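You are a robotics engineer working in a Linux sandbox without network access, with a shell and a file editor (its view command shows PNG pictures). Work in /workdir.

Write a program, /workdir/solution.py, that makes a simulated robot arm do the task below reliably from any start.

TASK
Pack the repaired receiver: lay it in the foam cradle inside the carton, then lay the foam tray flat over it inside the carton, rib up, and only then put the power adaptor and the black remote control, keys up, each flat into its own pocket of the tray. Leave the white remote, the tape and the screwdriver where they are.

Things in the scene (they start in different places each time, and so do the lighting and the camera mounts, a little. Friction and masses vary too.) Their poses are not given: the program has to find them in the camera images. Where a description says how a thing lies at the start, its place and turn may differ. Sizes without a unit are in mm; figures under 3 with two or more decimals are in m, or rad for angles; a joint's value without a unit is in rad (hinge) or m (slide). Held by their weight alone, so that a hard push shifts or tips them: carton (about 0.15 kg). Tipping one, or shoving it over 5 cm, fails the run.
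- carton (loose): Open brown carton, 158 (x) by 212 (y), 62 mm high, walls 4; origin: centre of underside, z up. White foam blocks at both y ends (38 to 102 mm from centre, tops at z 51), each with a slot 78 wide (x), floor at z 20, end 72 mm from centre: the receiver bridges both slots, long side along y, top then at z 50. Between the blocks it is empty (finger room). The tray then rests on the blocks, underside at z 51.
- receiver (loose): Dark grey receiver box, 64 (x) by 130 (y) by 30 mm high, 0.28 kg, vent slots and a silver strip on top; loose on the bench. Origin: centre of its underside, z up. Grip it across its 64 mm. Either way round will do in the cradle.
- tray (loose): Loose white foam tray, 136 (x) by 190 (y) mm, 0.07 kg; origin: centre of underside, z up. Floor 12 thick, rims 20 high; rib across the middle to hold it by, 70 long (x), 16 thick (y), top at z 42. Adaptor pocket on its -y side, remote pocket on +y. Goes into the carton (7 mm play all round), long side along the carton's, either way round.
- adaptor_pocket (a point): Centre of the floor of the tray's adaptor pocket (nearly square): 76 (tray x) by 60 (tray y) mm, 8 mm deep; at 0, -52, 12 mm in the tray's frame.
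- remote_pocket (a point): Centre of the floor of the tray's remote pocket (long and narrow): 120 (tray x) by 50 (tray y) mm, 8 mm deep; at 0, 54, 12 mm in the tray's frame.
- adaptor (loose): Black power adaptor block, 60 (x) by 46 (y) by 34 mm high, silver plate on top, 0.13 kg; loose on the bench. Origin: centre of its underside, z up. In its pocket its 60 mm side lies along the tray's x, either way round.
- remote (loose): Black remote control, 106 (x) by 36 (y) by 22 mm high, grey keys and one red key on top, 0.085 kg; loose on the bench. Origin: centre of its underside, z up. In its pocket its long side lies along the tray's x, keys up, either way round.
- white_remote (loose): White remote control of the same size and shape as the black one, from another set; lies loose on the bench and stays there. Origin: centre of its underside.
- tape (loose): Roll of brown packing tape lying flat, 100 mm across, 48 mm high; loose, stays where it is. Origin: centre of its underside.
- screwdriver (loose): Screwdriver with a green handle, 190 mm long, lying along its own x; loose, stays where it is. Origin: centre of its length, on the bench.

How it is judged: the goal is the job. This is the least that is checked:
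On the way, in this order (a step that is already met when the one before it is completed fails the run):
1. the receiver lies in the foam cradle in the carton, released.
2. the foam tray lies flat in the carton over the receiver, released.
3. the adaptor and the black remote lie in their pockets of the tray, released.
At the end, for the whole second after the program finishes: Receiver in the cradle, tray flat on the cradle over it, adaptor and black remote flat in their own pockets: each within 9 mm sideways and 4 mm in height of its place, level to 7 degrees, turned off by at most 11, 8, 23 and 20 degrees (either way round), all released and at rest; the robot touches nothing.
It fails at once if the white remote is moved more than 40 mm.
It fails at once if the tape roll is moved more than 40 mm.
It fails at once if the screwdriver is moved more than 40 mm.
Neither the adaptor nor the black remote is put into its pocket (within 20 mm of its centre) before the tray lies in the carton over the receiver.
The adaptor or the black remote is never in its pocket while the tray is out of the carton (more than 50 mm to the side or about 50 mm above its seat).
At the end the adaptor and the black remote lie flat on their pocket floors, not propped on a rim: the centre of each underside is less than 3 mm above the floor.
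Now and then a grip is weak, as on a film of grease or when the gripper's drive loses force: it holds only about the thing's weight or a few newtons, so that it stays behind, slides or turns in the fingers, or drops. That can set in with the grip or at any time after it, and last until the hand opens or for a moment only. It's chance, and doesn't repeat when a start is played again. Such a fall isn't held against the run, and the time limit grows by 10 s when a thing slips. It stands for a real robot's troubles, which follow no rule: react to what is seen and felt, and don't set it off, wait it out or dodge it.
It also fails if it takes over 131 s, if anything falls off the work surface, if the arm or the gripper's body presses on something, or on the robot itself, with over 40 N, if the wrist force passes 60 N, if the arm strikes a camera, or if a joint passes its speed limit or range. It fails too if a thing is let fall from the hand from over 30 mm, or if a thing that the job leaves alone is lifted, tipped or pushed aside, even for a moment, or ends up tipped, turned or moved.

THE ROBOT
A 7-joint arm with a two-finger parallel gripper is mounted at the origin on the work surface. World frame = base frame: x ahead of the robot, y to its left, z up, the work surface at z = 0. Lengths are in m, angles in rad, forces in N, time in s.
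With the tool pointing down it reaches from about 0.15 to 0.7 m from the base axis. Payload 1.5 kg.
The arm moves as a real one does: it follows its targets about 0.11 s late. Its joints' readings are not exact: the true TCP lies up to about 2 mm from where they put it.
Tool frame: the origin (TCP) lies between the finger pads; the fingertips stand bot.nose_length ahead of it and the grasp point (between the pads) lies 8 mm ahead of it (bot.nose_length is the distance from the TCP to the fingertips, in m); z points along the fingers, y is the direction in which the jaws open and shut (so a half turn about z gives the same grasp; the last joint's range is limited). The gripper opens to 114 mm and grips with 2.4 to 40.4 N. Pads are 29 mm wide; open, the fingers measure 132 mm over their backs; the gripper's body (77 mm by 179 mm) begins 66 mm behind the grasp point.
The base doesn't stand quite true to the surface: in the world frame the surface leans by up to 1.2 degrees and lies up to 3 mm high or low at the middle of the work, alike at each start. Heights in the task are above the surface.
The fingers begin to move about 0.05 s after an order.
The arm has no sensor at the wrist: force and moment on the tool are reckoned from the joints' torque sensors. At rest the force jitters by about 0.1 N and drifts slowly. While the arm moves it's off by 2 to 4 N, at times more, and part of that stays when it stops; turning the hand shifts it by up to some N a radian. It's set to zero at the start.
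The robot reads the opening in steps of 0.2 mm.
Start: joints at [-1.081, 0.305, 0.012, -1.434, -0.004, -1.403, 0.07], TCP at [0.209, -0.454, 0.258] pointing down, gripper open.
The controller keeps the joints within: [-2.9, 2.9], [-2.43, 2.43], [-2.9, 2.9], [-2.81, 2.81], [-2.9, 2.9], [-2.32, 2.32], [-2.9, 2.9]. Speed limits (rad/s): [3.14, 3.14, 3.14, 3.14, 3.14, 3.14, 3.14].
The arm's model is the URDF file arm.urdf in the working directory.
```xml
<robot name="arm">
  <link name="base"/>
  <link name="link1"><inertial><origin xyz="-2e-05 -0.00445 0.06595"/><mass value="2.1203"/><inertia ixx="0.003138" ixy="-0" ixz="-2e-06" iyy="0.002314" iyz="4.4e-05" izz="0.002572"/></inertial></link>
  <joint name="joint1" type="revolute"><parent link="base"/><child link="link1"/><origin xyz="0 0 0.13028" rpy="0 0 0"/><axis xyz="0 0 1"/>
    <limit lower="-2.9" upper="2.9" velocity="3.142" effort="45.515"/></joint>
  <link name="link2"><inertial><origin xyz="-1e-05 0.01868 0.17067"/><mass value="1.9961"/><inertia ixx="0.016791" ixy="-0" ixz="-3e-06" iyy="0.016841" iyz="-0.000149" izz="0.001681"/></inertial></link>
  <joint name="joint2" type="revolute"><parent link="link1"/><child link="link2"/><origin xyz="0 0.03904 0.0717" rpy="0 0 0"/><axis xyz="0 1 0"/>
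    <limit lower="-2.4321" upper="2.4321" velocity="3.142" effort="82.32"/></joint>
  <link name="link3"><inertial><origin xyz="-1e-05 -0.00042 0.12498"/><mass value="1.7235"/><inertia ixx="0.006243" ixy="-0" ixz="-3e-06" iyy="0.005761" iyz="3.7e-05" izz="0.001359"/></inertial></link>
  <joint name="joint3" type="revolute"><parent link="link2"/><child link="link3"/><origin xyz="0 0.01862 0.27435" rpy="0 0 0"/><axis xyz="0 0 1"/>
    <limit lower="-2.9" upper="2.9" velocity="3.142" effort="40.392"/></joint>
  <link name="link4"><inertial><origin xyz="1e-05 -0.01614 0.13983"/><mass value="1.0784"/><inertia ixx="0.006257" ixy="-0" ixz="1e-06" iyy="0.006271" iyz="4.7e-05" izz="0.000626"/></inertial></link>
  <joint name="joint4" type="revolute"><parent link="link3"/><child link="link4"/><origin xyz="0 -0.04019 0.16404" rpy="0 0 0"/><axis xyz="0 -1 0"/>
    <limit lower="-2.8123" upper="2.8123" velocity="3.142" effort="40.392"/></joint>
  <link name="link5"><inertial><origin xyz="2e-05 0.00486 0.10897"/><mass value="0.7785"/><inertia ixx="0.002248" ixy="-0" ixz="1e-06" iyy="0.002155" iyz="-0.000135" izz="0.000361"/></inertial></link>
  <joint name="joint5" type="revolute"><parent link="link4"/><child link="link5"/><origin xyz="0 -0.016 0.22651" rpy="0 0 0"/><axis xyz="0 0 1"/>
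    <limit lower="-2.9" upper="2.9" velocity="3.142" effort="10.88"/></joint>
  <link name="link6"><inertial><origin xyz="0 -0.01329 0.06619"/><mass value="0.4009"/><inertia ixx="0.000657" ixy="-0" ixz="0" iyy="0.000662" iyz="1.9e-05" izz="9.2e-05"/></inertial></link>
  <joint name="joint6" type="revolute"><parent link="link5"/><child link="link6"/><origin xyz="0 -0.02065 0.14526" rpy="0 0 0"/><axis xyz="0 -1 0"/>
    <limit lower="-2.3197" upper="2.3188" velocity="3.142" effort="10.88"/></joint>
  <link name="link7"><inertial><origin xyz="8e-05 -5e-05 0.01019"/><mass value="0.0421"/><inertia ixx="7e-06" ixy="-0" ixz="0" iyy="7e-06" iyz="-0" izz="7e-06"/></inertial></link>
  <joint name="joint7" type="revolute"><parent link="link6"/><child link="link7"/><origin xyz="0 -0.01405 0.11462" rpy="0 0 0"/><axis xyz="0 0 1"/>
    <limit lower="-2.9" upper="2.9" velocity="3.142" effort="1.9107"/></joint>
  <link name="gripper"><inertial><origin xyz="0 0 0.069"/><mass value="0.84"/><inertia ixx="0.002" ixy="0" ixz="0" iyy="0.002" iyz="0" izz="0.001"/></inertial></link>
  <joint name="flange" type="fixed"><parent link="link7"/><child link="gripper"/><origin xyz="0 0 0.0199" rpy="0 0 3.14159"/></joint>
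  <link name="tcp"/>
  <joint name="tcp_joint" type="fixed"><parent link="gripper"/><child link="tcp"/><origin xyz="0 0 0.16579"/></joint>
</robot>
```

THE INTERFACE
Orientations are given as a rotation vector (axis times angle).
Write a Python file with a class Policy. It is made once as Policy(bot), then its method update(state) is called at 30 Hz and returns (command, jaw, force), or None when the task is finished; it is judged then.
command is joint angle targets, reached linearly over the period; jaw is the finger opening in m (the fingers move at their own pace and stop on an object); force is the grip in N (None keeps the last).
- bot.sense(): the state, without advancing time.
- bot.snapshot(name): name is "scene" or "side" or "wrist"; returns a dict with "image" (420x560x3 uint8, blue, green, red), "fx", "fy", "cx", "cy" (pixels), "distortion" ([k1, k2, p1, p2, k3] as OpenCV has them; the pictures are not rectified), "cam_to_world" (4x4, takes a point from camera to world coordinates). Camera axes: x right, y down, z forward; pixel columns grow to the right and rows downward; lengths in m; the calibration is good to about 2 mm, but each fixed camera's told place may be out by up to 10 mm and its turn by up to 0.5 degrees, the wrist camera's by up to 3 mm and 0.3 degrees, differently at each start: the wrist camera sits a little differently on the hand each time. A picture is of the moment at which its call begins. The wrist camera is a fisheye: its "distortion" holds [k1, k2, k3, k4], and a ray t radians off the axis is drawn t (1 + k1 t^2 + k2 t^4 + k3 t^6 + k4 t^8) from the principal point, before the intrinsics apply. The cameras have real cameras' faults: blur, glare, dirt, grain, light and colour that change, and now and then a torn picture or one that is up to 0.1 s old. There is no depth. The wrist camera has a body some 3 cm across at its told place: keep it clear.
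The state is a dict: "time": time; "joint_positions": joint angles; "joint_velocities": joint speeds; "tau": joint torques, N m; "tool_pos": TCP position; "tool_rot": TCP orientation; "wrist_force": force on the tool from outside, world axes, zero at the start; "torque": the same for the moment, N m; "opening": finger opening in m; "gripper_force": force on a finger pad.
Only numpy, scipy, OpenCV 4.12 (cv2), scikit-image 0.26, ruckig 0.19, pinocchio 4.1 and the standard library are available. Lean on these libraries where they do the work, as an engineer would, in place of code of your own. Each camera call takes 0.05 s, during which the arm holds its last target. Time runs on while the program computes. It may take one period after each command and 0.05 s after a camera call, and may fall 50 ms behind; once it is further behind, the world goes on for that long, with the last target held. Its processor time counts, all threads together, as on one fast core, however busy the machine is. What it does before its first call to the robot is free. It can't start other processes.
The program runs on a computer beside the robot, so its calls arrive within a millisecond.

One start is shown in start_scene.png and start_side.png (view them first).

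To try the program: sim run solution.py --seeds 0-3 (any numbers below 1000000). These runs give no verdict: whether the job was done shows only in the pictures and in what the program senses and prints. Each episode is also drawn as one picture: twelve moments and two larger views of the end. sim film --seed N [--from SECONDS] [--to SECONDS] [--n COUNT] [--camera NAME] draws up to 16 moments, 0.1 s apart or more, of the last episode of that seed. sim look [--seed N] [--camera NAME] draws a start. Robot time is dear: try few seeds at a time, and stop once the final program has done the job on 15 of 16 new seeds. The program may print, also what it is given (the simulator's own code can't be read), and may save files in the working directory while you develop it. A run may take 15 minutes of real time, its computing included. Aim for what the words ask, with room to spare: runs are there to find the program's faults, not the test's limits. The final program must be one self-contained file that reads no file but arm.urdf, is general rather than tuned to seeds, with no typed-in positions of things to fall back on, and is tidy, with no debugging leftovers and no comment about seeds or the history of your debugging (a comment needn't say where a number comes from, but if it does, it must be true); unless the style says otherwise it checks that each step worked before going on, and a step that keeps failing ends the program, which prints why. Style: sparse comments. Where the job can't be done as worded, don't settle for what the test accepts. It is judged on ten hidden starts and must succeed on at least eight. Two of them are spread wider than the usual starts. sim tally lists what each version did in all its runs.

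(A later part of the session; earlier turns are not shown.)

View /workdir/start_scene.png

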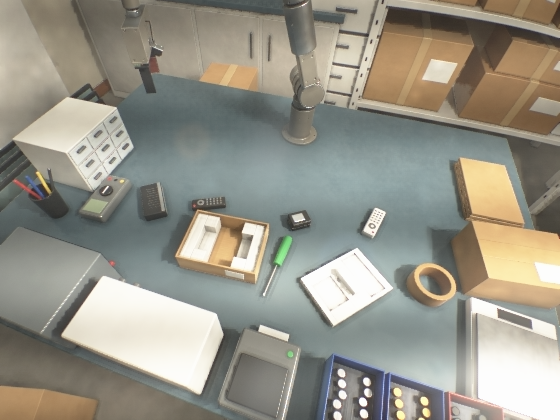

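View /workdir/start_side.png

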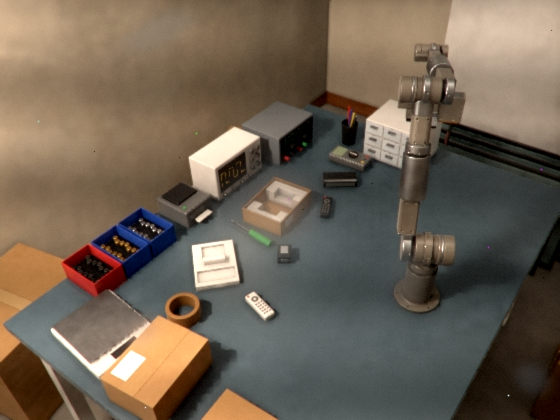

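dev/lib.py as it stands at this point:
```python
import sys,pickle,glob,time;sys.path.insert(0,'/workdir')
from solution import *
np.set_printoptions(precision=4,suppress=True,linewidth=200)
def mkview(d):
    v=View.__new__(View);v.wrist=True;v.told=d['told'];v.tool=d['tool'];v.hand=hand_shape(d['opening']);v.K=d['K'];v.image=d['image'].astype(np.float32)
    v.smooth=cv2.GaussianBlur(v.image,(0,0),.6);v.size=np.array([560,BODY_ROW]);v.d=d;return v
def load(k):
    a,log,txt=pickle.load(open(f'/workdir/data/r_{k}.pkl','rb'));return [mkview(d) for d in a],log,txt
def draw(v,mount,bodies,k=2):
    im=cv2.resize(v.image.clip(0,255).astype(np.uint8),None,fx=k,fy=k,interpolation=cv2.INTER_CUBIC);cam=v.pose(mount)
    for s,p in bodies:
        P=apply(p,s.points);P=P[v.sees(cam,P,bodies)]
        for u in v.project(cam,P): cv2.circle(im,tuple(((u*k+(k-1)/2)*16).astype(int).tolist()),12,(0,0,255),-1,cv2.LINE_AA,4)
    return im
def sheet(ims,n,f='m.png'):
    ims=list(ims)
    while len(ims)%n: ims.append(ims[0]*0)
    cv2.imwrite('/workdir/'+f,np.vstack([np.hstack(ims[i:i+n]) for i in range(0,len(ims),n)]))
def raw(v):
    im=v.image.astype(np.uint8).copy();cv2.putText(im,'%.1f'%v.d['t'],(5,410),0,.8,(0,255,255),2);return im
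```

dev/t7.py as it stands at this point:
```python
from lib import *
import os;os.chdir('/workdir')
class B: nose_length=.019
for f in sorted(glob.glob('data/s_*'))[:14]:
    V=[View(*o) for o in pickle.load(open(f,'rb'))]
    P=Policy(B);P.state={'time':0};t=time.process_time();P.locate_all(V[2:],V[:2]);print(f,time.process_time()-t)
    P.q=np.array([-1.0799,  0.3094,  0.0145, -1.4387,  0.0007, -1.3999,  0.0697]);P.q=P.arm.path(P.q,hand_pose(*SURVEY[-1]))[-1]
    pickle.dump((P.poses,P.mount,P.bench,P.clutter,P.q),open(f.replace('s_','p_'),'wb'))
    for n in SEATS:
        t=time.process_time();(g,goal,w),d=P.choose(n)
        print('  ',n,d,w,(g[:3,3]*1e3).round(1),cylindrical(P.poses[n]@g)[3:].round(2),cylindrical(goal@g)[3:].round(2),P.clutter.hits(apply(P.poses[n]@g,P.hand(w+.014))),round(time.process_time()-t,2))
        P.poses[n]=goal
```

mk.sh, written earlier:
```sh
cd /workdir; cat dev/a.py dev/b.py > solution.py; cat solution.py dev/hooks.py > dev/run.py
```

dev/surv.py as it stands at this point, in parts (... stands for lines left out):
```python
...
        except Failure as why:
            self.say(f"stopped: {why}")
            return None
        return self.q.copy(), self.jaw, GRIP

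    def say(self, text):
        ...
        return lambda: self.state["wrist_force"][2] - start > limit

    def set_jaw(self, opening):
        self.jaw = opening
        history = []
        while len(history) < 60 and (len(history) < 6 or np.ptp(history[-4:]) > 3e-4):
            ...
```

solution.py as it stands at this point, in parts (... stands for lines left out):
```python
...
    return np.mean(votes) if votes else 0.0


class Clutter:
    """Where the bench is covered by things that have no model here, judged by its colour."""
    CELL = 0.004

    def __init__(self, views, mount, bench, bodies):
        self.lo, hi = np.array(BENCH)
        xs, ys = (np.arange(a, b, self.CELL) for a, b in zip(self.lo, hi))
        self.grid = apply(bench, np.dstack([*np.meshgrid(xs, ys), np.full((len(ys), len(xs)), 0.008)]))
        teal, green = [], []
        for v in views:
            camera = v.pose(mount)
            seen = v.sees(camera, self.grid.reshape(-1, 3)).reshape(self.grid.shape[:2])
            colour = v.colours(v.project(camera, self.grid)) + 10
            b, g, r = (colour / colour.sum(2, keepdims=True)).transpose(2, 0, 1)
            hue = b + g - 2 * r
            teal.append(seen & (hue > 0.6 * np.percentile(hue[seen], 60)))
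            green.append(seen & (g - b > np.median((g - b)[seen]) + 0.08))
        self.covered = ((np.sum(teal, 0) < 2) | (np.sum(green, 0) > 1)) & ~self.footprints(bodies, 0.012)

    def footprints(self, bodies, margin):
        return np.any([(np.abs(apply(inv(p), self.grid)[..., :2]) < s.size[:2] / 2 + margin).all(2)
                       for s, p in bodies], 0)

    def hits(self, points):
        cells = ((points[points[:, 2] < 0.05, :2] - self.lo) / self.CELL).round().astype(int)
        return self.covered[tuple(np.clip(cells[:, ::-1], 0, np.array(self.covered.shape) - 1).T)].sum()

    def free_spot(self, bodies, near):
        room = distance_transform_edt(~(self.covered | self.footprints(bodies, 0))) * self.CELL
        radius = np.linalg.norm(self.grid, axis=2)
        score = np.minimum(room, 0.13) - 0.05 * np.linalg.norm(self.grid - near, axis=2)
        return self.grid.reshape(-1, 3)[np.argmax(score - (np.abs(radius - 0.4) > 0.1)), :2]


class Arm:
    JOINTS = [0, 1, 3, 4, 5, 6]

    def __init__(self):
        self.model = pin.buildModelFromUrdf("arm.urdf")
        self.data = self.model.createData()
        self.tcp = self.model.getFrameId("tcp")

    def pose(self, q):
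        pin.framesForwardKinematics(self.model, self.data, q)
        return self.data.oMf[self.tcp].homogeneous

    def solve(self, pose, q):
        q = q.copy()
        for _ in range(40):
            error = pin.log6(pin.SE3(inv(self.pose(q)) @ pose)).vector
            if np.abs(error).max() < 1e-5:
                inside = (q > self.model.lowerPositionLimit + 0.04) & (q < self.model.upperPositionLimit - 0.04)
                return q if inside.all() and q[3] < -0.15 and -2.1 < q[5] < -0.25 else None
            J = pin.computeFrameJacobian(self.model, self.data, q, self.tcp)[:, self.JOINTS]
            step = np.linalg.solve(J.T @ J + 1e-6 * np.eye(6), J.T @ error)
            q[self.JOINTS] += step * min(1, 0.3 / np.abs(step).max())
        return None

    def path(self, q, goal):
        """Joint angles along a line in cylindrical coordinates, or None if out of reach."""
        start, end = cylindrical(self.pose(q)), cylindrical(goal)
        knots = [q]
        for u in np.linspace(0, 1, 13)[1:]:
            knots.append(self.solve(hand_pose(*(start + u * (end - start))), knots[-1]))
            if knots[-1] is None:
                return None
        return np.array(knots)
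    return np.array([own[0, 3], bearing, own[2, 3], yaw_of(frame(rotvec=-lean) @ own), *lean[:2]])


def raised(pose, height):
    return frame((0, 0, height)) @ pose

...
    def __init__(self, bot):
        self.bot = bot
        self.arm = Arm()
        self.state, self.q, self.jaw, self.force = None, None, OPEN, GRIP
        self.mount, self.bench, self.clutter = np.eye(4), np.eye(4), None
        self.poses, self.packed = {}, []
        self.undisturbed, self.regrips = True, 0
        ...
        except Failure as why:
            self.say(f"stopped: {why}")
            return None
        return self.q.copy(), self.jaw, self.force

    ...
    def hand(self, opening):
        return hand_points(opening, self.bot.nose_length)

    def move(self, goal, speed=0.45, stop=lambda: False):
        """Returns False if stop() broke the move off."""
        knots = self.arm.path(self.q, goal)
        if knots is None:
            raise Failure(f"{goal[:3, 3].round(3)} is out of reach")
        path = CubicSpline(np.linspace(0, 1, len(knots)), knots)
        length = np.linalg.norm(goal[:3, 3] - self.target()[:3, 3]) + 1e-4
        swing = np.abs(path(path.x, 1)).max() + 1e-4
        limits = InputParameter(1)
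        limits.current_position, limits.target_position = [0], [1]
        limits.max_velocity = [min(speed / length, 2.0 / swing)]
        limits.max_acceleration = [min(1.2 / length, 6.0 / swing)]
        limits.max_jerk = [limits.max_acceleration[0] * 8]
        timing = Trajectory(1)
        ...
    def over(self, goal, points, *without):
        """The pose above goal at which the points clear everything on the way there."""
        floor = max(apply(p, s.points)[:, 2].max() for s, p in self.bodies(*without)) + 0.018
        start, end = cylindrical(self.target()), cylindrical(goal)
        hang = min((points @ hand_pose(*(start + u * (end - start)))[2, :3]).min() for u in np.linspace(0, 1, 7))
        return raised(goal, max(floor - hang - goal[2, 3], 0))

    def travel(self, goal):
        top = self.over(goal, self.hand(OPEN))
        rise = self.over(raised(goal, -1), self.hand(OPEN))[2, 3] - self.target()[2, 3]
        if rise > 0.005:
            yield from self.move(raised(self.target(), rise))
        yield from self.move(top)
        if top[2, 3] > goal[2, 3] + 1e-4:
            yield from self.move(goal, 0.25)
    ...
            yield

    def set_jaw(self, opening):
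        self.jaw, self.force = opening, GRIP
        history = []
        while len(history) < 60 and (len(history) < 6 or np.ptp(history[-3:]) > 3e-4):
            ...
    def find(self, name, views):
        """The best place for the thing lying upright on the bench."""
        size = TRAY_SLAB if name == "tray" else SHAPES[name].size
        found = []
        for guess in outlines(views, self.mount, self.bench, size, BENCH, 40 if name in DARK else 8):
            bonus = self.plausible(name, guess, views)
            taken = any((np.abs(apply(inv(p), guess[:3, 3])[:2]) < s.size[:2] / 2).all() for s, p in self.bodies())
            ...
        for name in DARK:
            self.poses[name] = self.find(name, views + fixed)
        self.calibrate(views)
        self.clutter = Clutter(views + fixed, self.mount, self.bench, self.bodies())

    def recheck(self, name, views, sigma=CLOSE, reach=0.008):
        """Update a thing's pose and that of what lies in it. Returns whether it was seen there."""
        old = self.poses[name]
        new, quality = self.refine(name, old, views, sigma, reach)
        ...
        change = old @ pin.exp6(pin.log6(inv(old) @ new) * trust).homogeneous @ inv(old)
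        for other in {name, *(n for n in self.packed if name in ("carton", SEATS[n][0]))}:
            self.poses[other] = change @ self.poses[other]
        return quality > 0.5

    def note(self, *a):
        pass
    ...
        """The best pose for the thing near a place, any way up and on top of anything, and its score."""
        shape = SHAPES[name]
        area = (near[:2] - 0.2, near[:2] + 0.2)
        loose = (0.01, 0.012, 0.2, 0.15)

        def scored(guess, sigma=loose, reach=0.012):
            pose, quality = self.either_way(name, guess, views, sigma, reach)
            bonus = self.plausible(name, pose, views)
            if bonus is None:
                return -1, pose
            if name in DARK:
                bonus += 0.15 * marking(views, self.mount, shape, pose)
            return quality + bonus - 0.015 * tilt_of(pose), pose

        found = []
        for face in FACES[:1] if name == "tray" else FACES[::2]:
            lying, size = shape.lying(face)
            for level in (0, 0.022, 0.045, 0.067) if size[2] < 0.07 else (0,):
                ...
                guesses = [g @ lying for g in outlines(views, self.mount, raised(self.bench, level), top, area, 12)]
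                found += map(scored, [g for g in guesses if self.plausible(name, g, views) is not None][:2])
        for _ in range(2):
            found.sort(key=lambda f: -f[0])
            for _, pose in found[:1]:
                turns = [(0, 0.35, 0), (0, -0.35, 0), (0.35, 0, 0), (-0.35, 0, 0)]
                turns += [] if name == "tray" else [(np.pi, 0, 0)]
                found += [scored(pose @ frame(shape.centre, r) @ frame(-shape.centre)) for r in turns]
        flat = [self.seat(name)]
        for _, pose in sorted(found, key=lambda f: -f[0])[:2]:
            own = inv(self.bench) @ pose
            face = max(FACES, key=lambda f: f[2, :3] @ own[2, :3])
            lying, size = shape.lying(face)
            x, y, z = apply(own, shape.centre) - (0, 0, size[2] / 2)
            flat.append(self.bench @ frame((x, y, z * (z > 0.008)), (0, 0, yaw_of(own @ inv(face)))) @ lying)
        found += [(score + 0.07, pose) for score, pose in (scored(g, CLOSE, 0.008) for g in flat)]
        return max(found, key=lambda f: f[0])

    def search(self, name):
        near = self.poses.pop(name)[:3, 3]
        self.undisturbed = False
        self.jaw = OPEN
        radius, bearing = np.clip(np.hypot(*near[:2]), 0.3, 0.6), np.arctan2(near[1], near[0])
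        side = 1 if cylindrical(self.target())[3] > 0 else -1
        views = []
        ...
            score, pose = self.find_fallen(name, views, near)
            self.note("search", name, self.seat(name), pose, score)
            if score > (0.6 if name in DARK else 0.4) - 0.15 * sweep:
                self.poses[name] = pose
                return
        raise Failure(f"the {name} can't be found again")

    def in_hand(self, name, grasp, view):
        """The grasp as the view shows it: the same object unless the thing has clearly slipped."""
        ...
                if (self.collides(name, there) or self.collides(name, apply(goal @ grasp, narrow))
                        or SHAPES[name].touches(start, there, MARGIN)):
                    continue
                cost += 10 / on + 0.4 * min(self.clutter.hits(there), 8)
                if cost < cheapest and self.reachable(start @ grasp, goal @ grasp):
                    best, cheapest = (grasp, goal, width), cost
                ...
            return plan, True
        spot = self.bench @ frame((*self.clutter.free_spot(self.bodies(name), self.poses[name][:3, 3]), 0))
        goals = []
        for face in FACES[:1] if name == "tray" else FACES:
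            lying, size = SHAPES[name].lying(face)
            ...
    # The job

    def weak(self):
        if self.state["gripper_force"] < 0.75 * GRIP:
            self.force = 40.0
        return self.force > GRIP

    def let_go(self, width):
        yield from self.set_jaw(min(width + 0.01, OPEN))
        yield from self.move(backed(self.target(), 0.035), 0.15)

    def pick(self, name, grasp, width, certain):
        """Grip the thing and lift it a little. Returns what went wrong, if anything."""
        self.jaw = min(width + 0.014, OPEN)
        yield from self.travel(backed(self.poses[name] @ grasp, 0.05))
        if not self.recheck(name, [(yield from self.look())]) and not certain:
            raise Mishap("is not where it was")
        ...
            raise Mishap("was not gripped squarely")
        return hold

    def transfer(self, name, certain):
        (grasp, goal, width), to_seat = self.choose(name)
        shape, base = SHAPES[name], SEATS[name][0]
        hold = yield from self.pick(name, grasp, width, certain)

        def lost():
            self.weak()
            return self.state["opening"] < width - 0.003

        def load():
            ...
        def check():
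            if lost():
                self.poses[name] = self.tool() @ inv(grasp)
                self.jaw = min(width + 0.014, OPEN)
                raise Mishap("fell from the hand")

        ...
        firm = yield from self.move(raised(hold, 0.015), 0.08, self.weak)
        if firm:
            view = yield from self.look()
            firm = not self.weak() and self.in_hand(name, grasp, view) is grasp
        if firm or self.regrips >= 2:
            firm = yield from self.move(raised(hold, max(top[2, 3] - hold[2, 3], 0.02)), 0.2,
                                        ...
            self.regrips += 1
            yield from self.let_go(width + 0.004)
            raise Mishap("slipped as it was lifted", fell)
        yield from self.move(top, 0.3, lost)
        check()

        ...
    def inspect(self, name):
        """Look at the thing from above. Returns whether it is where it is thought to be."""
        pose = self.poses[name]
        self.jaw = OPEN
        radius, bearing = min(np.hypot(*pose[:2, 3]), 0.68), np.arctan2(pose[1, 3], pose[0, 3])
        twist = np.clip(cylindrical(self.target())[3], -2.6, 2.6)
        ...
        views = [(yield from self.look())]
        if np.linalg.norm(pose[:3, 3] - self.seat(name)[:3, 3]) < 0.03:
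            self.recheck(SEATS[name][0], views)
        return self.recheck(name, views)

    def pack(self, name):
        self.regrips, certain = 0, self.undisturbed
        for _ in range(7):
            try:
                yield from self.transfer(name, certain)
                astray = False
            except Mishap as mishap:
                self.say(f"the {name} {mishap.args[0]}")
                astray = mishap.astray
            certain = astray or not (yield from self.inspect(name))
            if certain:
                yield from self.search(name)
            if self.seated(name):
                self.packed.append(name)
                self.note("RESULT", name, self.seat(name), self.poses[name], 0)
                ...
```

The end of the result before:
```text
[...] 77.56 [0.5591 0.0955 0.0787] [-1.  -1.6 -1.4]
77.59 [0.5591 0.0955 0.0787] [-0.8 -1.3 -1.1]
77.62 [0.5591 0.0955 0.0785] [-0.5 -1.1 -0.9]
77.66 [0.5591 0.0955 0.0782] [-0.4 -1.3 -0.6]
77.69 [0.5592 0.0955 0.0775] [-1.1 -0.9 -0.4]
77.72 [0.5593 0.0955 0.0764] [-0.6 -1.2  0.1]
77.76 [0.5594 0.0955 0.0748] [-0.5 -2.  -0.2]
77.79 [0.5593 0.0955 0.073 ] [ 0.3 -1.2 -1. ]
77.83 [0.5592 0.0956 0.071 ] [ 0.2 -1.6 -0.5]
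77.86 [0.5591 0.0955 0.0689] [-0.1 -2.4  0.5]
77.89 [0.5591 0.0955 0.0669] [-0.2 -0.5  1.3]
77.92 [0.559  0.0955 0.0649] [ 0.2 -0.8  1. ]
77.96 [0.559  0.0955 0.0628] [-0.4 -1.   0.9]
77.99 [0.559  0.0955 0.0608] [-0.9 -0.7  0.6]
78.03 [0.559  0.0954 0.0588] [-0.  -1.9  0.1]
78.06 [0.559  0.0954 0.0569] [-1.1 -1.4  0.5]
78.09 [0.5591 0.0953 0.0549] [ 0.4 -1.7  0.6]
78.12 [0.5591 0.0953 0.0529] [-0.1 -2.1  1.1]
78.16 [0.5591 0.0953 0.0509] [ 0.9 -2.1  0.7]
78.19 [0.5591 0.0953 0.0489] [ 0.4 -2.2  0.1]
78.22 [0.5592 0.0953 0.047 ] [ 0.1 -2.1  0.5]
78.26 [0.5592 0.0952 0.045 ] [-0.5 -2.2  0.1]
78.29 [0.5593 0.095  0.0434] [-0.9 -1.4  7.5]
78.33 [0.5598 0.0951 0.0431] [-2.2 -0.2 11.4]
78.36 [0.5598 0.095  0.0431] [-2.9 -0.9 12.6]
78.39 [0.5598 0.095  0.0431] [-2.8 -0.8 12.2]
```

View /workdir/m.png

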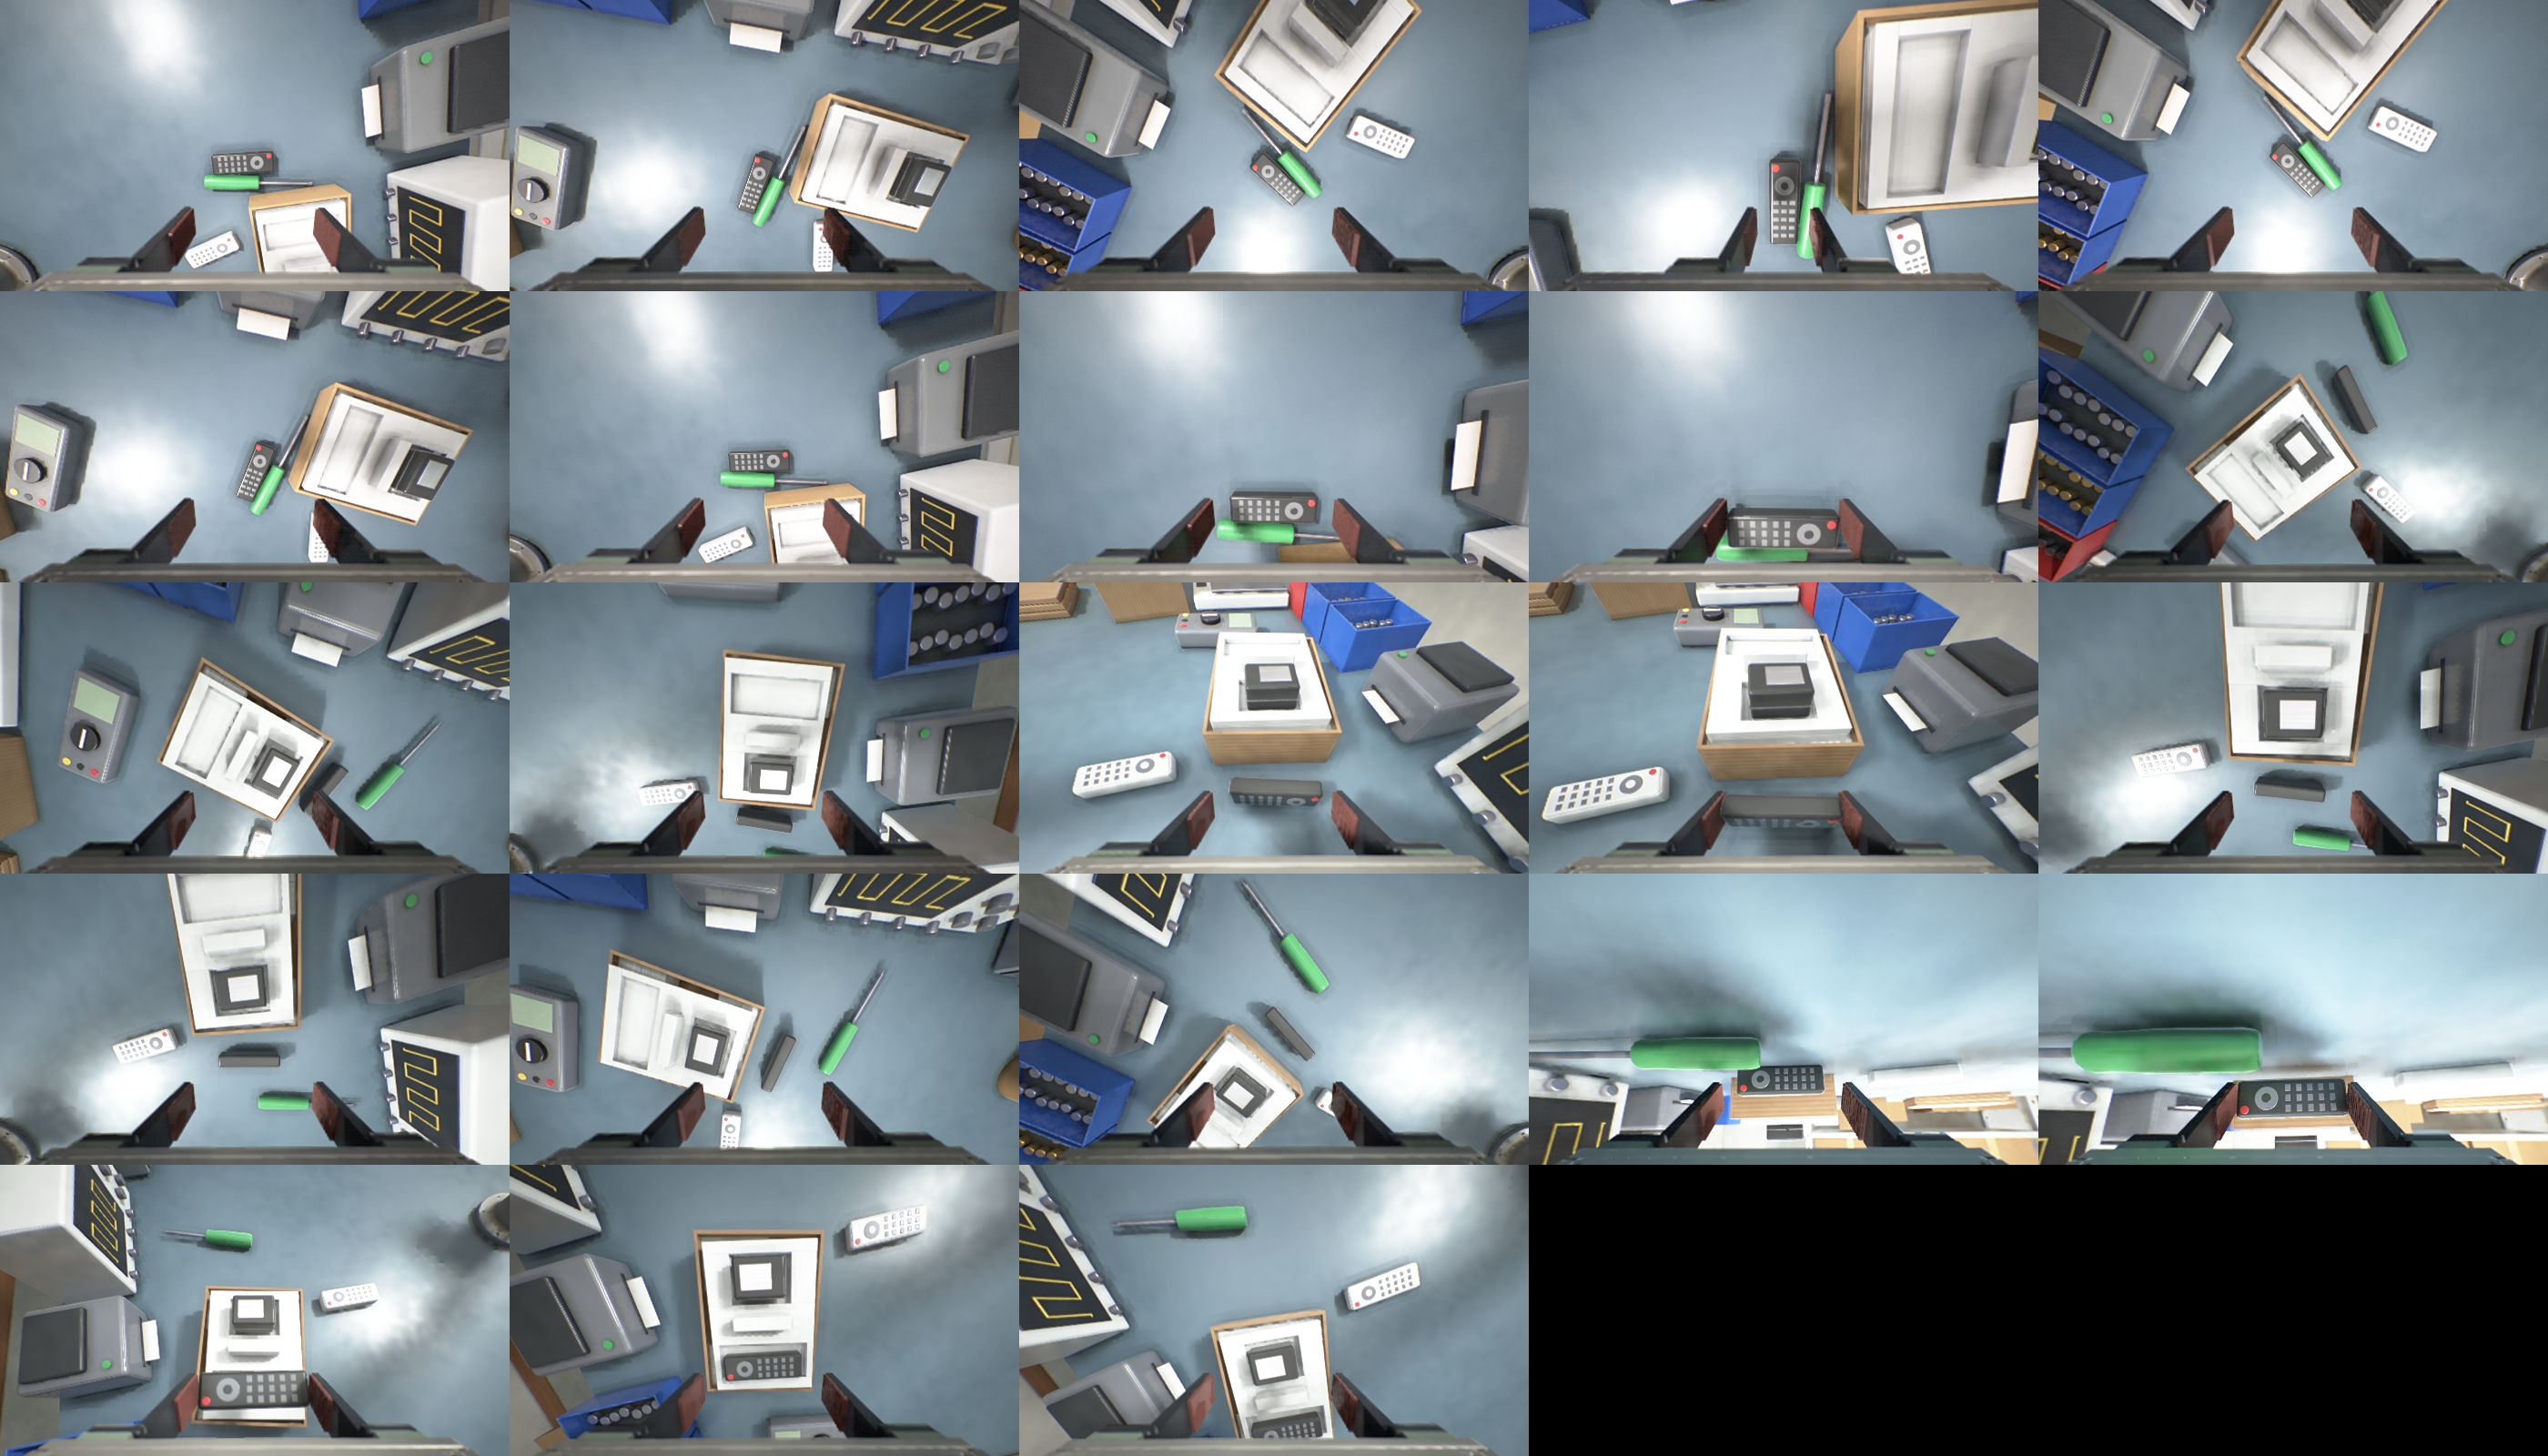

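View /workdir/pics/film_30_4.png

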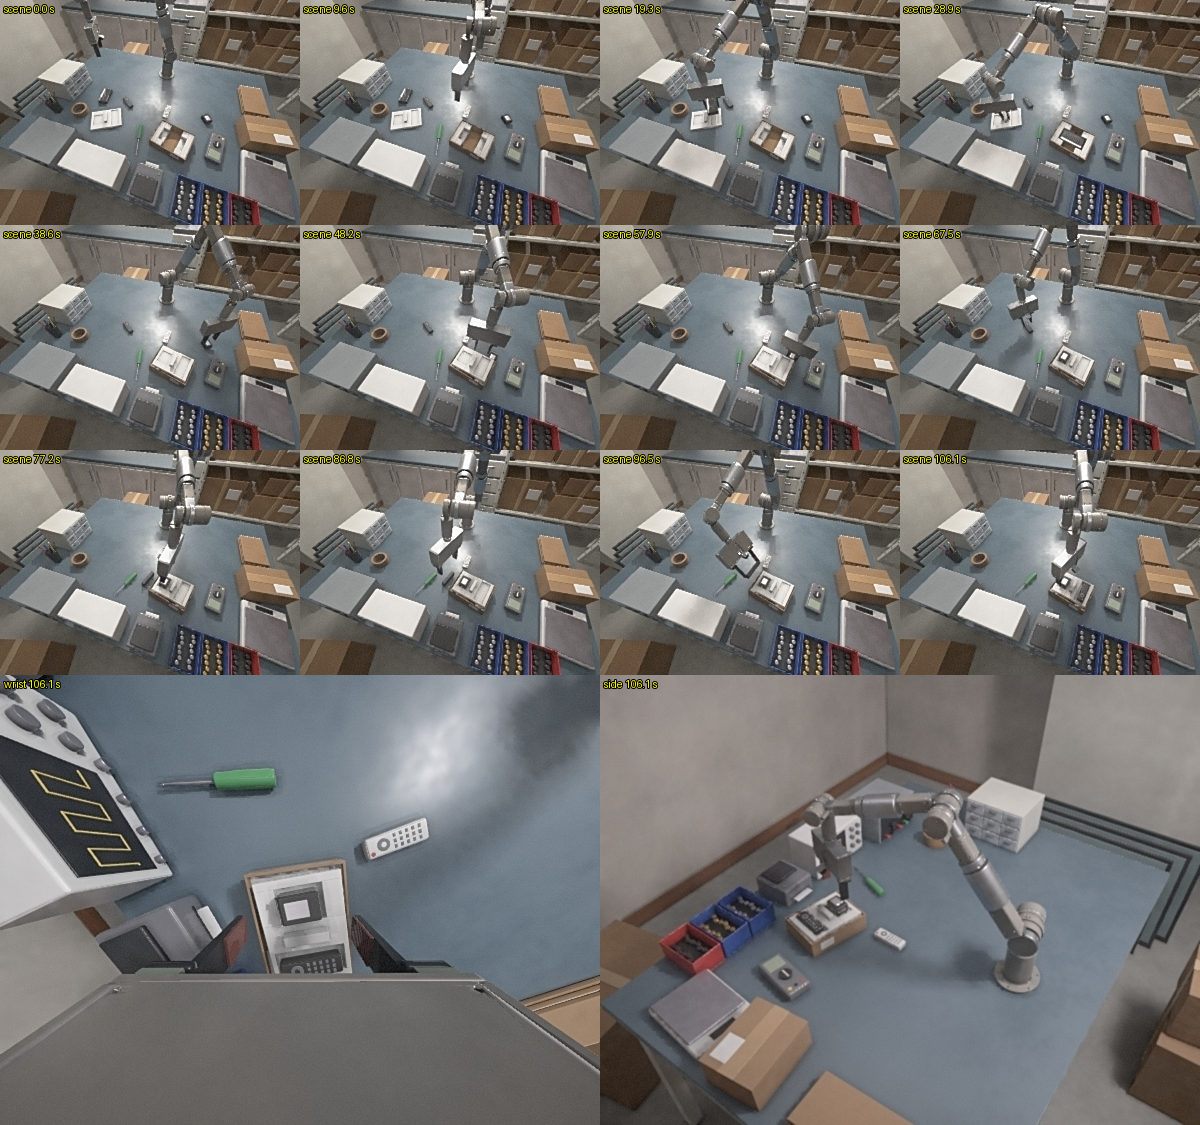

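```bash
cd /workdir; python3 - <<'E'
s=open('dev/b.py').read()
def rep(a,b):
    global s
    assert a in s,a
    s=s.replace(a,b)
i=s.index('class Clutter:');j=s.index('class Arm:')
s=s[:i]+'''class Clutter:
    """Where the bench is covered by things that have no model here, judged by its colour."""
    CELL = 0.004

    def __init__(self):
        self.lo, hi = np.array(BENCH)
        xs, ys = (np.arange(a, b, self.CELL) for a, b in zip(self.lo, hi))
        self.grid = np.dstack([*np.meshgrid(xs, ys), np.full((len(ys), len(xs)), 0.008)])
        self.covered = np.zeros(self.grid.shape[:2], bool)

    def cells(self, points):
        cells = ((points[:, :2] - self.lo) / self.CELL).round().astype(np.int32)
        return np.clip(cells, 0, np.array(self.covered.shape[::-1], np.int32) - 1)

    def footprints(self, bodies):
        mask = np.zeros(self.covered.shape, np.uint8)
        for shape, pose in bodies:
            cv2.fillConvexPoly(mask, cv2.convexHull(self.cells(apply(pose, shape.points))), 1)
        return cv2.dilate(mask, None) > 0

    def update(self, views, mount, bench, bodies):
        grid = apply(bench, self.grid)
        looks = teal = green = 0
        for v in views:
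            camera = v.pose(mount)
            seen = v.sees(camera, grid.reshape(-1, 3), bodies).reshape(self.covered.shape)
            colour = v.colours(v.project(camera, grid)) + 10
            b, g, r = (colour / colour.sum(2, keepdims=True)).transpose(2, 0, 1)
            hue = b + g - 2 * r
            looks = looks + seen
            teal = teal + (seen & (hue > 0.6 * np.percentile(hue[seen], 60)))
            green = green + (seen & (g - b > np.median((g - b)[seen]) + 0.05))
        handle = np.uint8(green > looks * 0.6)
        covered = np.uint8(teal < np.minimum(2, looks // 2)) | handle
        covered = cv2.morphologyEx(covered, cv2.MORPH_OPEN, np.ones((3, 3)))
        count, labels, stats, centres = cv2.connectedComponentsWithStats(handle)
        for k in (k for k in range(1, count) if stats[k, cv2.CC_STAT_AREA] > 50):
            # The screwdriver's thin shaft hardly shows: take the less teal end of the handle's axis.
            axis = cv2.fitLine(np.argwhere(labels == k)[:, ::-1].astype(np.float32), cv2.DIST_L2, 0, 0.01, 0.01)[:2, 0]
            rods = [cv2.line(np.zeros_like(handle), *np.int32(centres[k] + np.outer((0, way), axis) / self.CELL).tolist(), 1, 2)
                    for way in (-0.145, 0.145)]
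            covered |= min(rods, key=lambda rod: (teal / np.maximum(looks, 1))[(rod > 0) & (looks > 0)].mean())
        self.covered = np.where(looks >= 2, covered > 0, self.covered) & ~self.footprints(bodies)

    def hits(self, points, reach=0.004):
        near = distance_transform_edt(~self.covered) * self.CELL <= reach
        return near[tuple(self.cells(points).T[::-1])].sum()

    def free_spot(self, bodies, near):
        room = distance_transform_edt(~(self.covered | self.footprints(bodies))) * self.CELL
        radius = np.linalg.norm(self.grid, axis=2)
        score = np.minimum(room, 0.13) - 0.05 * np.linalg.norm(self.grid - near, axis=2)
        return self.grid.reshape(-1, 3)[np.argmax(score - (np.abs(radius - 0.4) > 0.1)), :2]


'''+s[j:]
rep('''    def hits(self, points, reach=0.004):
        near = distance_transform_edt(~self.covered) * self.CELL <= reach
        return near[tuple(self.cells(points).T[::-1])].sum()
''','''    def hits(self, points, reach):
        return (self.distance[tuple(self.cells(points).T[::-1])] <= reach).sum()
''')
rep('''self.covered) & ~self.footprints(bodies)
''','''self.covered) & ~self.footprints(bodies)
        self.distance = distance_transform_edt(~self.covered) * self.CELL
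''')
rep("        self.covered = np.zeros(self.grid.shape[:2], bool)\n","        self.covered = np.zeros(self.grid.shape[:2], bool)\n        self.distance = None\n")
rep("self.clutter.hits(there), 8)","self.clutter.hits(there[there[:, 2] < 0.05], 0.004), 8)")
rep("np.eye(4), np.eye(4), None","np.eye(4), np.eye(4), Clutter()")
rep("self.clutter = Clutter(views + fixed, self.mount, self.bench, self.bodies())","self.clutter.update(views + fixed, self.mount, self.bench, self.bodies())")
rep('''                self.poses[name] = pose
                return
''','''                self.poses[name] = pose
                self.clutter.update(views, self.mount, self.bench, self.bodies())
                return
''')
# bowed carries
rep('''    def path(self, q, goal):
        """Joint angles along a line in cylindrical coordinates, or None if out of reach."""
        start, end = cylindrical(self.pose(q)), cylindrical(goal)
        knots = [q]
        for u in np.linspace(0, 1, 13)[1:]:
            knots.append(self.solve(hand_pose(*(start + u * (end - start))), knots[-1]))
''','''    def path(self, q, goal, bow=0.0):
        """Joint angles along the route to goal, or None if it is out of reach."""
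        knots = [q]
        for pose in route(self.pose(q), goal, bow)[1:]:
            knots.append(self.solve(pose, knots[-1]))
''')
rep('''def raised(''','''def route(start, goal, bow=0.0):
    """Poses on a line in cylindrical coordinates, its middle drawn towards the base by bow."""
    steps = np.linspace(cylindrical(start), cylindrical(goal), 13)
    steps[:, 0] -= bow * np.sin(np.linspace(0, np.pi, len(steps)))
    return [hand_pose(*step) for step in steps]


def length_of(poses):
    return np.linalg.norm(np.diff([p[:3, 3] for p in poses], axis=0), axis=1).sum()


def raised(''')
rep("def move(self, goal, speed=0.45, stop=lambda: False):","def move(self, goal, speed=0.45, stop=lambda: False, bow=0.0):")
rep("knots = self.arm.path(self.q, goal)\n        if knots is None:\n            raise","knots = self.arm.path(self.q, goal, bow)\n        if knots is None:\n            raise")
rep("length = np.linalg.norm(goal[:3, 3] - self.target()[:3, 3]) + 1e-4","length = length_of(route(self.target(), goal, bow)) + 1e-4")
rep('''        limits.max_acceleration = [min(1.2 / length, 6.0 / swing)]''','''        if bow:
            limits.max_velocity = [min(limits.max_velocity[0], np.sqrt(1.2 / bow) / np.pi)]
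        limits.max_acceleration = [min(1.2 / length, 6.0 / swing)]''')
rep('''        start, end = cylindrical(self.target()), cylindrical(goal)
        hang = min((points @ hand_pose(*(start + u * (end - start)))[2, :3]).min() for u in np.linspace(0, 1, 7))
''','''        hang = min((points @ pose[2, :3]).min() for pose in route(self.target(), goal))
''')
rep('''    def travel(self, goal):
        top = self.over(goal, self.hand(OPEN))
        rise = self.over(raised(goal, -1), self.hand(OPEN))[2, 3] - self.target()[2, 3]
        if rise > 0.005:
            yield from self.move(raised(self.target(), rise))
''','''    def travel(self, goal, opening=OPEN):
        """Take the empty hand to goal, over everything in between."""
        top = self.over(goal, self.hand(OPEN))
        rise = self.over(raised(goal, -1), self.hand(OPEN))[2, 3] - self.target()[2, 3]
        if rise > 0.005:
            yield from self.move(raised(self.target(), rise))
        self.jaw = opening
''')
rep("        self.jaw = OPEN\n        radius","        radius")
rep('''        self.jaw = min(width + 0.014, OPEN)
        yield from self.travel(backed(self.poses[name] @ grasp, 0.05))
        if not self.recheck(name, [(yield from self.look())]) and not certain:
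''','''        yield from self.travel(backed(self.poses[name] @ grasp, 0.05), min(width + 0.014, OPEN))
        if self.recheck(name, [(yield from self.look())]) < enough:
''')
rep("def pick(self, name, grasp, width, certain):\n        \"\"\"Grip the thing and lift it a little. Returns what went wrong, if anything.\"\"\"","def pick(self, name, grasp, width, enough):\n        \"\"\"Grip the thing if a close look confirms it well enough. Returns the tool's pose.\"\"\"")
rep("def transfer(self, name, certain):","def transfer(self, name, enough):")
rep("grasp, width, certain)","grasp, width, enough)")
rep("Returns whether it was seen there.","Returns how well it was seen there.")
rep("        return quality > 0.5\n","        return quality\n")
rep("        return self.recheck(name, views)\n","        return self.recheck(name, views) > 0.5\n")
rep('''        self.regrips, certain = 0, self.undisturbed
        for _ in range(7):
            try:
                yield from self.transfer(name, certain)''','''        self.regrips, enough = 0, 0.3 if self.undisturbed else 0.5
        for _ in range(7):
            try:
                yield from self.transfer(name, enough)''')
rep('''            certain = astray or not (yield from self.inspect(name))
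            if certain:
                yield from self.search(name)
''','''            if astray or not (yield from self.inspect(name)):
                yield from self.search(name)
                enough = min(enough - 0.1, 0.3)
''')
rep('''        if self.state["gripper_force"] < 0.75 * GRIP:
            self.force = 40.0
        return self.force > GRIP
''','''        return self.state["gripper_force"] < 0.75 * GRIP
''')
rep("            self.weak()\n","")
rep("self.jaw, self.force = opening, GRIP","self.jaw = opening")
rep("self.state, self.q, self.jaw, self.force = None, None, OPEN, GRIP","self.state, self.q, self.jaw = None, None, OPEN")
rep("self.jaw, self.force","self.jaw, GRIP")
rep("self.jaw = min(width + 0.014, OPEN)\n                raise","self.jaw = min(width + 0.01, OPEN)\n                raise")
rep("yield from self.move(top, 0.3, lost)","yield from self.move(top, 0.3, lost, self.detour(top, apply(inv(grasp), shape.points)))")
rep('''    # The job
''','''    def detour(self, goal, load):
        """How far to bow a carry so that it passes over as few other things as possible."""
        def cost(bow):
            poses = route(self.target(), goal, bow)
            if min(np.hypot(*p[:2, 3]) for p in poses) < 0.25 or self.arm.path(self.q, goal, bow) is None:
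                return np.inf
            above = np.mean([self.clutter.hits(apply(p, load), 0.025) for p in poses]) / len(load)
            return length_of(poses) * (1 + 12 * above)

        return min(np.arange(0, 0.26, 0.05), key=cost)

    # The job
''')
# search: all four ways round, for the few best
rep('''        def scored(guess, sigma=loose, reach=0.012):
            pose, quality = self.either_way(name, guess, views, sigma, reach)
''','''        def turned(pose, rotvec):
            return pose @ frame(shape.centre, rotvec) @ frame(-shape.centre)

        def scored(guess, sigma=loose, reach=0.012):
            pose, quality = self.either_way(name, guess, views, sigma, reach)
''')
rep('''            found.sort(key=lambda f: -f[0])
            for _, pose in found[:1]:
                turns = [(0, 0.35, 0), (0, -0.35, 0), (0.35, 0, 0), (-0.35, 0, 0)]
                turns += [] if name == "tray" else [(np.pi, 0, 0)]
                found += [scored(pose @ frame(shape.centre, r) @ frame(-shape.centre)) for r in turns]
''','''            for _, pose in best(1):
                found += [scored(turned(pose, r)) for r in tips + flips[1:]]
''')
rep('''        loose = (0.01, 0.012, 0.2, 0.15)
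''','''        loose = (0.01, 0.012, 0.2, 0.15)
        tips = [(0, 0.35, 0), (0, -0.35, 0), (0.35, 0, 0), (-0.35, 0, 0)]
        flips = [(0, 0, 0)] if name == "tray" else [(0, 0, 0), (np.pi, 0, 0)]
        found = []

        def best(count):
            return sorted(found, key=lambda f: -f[0])[:count]
''')
rep("        found = []\n        for face in FACES[:1]","        for face in FACES[:1]")
rep("for _, pose in sorted(found, key=lambda f: -f[0])[:2]:","for _, pose in best(2):")
rep('''            flat.append(self.bench @ frame((x, y, z * (z > 0.008)), (0, 0, yaw_of(own @ inv(face)))) @ lying)
''','''            level = self.bench @ frame((x, y, z * (z > 0.008)), (0, 0, yaw_of(own @ inv(face)))) @ lying
            flat += [turned(level, r) for r in flips]
''')
rep("(scored(g, CLOSE, 0.008) for g in flat)]\n        return max(found, key=lambda f: f[0])","(scored(g, CLOSE, 0.008) for g in flat)]\n        return best(1)[0]")
open('dev/b.py','w').write(s)
E
sh dev/mk.sh; cd dev; cat > t7.py <<'E'
from lib import *
import os;os.chdir('/workdir')
from multiprocessing import Pool
class B: nose_length=.019
def go(f):
    V=[View(*o) for o in pickle.load(open(f,'rb'))]
    P=Policy(B);P.state={'time':0};t=time.process_time();P.locate_all(V[2:],V[:2]);o=f'{f} {time.process_time()-t:.1f} '
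    o+=str([round(P.refine('tray',P.poses['tray']@turn(a),V,CLOSE)[1],2) for a in(0,np.pi)])
    P.q=np.array([-1.0799,  0.3094,  0.0145, -1.4387,  0.0007, -1.3999,  0.0697]);P.q=P.arm.path(P.q,hand_pose(*SURVEY[-1]))[-1]
    im=np.dstack([255-P.clutter.covered*255]*3).astype(np.uint8);im[P.clutter.footprints(P.bodies())]=(200,200,100);im=cv2.resize(im,None,fx=1.6,fy=1.6)
    for n in SEATS:
        (g,goal,w),d=P.choose(n);h=apply(P.poses[n]@g,P.hand(w+.014))
        P.q=P.arm.path(P.q,raised(P.poses[n]@g,.09))[-1];top=raised(goal@g,.05);b=P.detour(top,apply(inv(g),SHAPES[n].points))
        cv2.polylines(im,[np.int32(P.clutter.cells(np.array([p[:3,3] for p in route(P.target(),top,b)]))*1.6)],False,(0,0,255))
        o+=f' | {w:.3f} {(g[:2,3]*1e3).round()} h{P.clutter.hits(h[h[:,2]<.05],.004)} b{b:.2f}'
        P.poses[n]=goal
    return o,im
with Pool(4) as p: R=p.map(go,sorted(glob.glob('data/s_*')))
for o,_ in R: print(o)
sheet([r[1] for r in R],7)
E
OPENBLAS_NUM_THREADS=1 python3 t7.py
```

View /workdir/m.png

```text
data/s_920309.pkl 7.7 [np.float64(0.63), np.float64(0.47)] | 0.064 [-0.  0.] h0 b0.15 | 0.016 [-0. -0.] h0 b0.05 | 0.046 [0. 0.] h0 b0.00 | 0.036 [0. 0.] h0 b0.00
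data/s_920988.pkl 9.1 [np.float64(0.69), np.float64(0.5)] | 0.064 [ 0. -0.] h0 b0.10 | 0.016 [0. 0.] h0 b0.00 | 0.046 [0. 0.] h0 b0.15 | 0.036 [0. 0.] h0 b0.00
data/s_926867.pkl 10.4 [np.float64(0.41), np.float64(0.36)] | 0.064 [ 0. -0.] h0 b0.10 | 0.016 [-0. -0.] h0 b0.00 | 0.060 [ -0. -16.] h0 b0.25 | 0.036 [-0. -0.] h0 b0.15
data/s_929522.pkl 9.5 [np.float64(0.71), np.float64(0.5)] | 0.064 [-0.  0.] h0 b0.00 | 0.016 [0. 0.] h0 b0.25 | 0.046 [-0. -0.] h0 b0.20 | 0.036 [0. 0.] h0 b0.15
data/s_930078.pkl 9.5 [np.float64(0.76), np.float64(0.53)] | 0.064 [ 0. -0.] h0 b0.10 | 0.016 [-0. -0.] h0 b0.00 | 0.046 [-0. -0.] h0 b0.00 | 0.036 [-0. -0.] h0 b0.10
data/s_931658.pkl 6.5 [np.float64(0.63), np.float64(0.46)] | 0.064 [-0.  0.] h0 b0.00 | 0.016 [-0. -0.] h0 b0.20 | 0.046 [-0. -0.] h0 b0.05 | 0.036 [0. 0.] h0 b0.05
data/s_932150.pkl 8.9 [np.float64(0.64), np.float64(0.44)] | 0.064 [ 0. -0.] h0 b0.00 | 0.016 [-0. -0.] h0 b0.20 | 0.046 [-0. -0.] h0 b0.00 | 0.036 [0. 0.] h0 b0.00
data/s_932694.pkl 9.6 [np.float64(0.71), np.float64(0.47)] | 0.064 [ 0. -0.] h0 b0.15 | 0.016 [0. 0.] h0 b0.25 | 0.046 [0. 0.] h0 b0.10 | 0.036 [0. 0.] h0 b0.25
data/s_935207.pkl 8.4 [np.float64(0.66), np.float64(0.48)] | 0.064 [ 0. -0.] h0 b0.00 | 0.016 [0. 0.] h0 b0.00 | 0.046 [0. 0.] h0 b0.20 | 0.036 [0. 0.] h0 b0.20
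data/s_942648.pkl 9.2 [np.float64(0.68), np.float64(0.48)] | 0.064 [ 0. -0.] h0 b0.15 | 0.016 [0. 0.] h0 b0.10 | 0.046 [0. 0.] h0 b0.00 | 0.036 [0. 0.] h0 b0.05
data/s_945008.pkl 9.5 [np.float64(0.66), np.float64(0.48)] | 0.064 [ 0. -0.] h0 b0.15 | 0.016 [0. 0.] h0 b0.25 | 0.046 [-0. -0.] h0 b0.25 | 0.036 [0. 0.] h0 b0.10
data/s_945524.pkl 9.8 [np.float64(0.74), np.float64(0.53)] | 0.064 [ 0. -0.] h0 b0.00 | 0.016 [0. 0.] h0 b0.20 | 0.046 [-0. -0.] h0 b0.15 | 0.036 [0. 0.] h0 b0.00
data/s_949198.pkl 8.3 [np.float64(0.69), np.float64(0.48)] | 0.064 [-0.  0.] h0 b0.20 | 0.016 [0. 0.] h0 b0.25 | 0.046 [-0. -0.] h0 b0.05 | 0.036 [0. 0.] h0 b0.25
data/s_962740.pkl 9.0 [np.float64(0.67), np.float64(0.46)] | 0.064 [-0.  0.] h0 b0.00 | 0.016 [-0. -0.] h0 b0.25 | 0.046 [-0. -0.] h0 b0.05 | 0.036 [0. 0.] h0 b0.00
```

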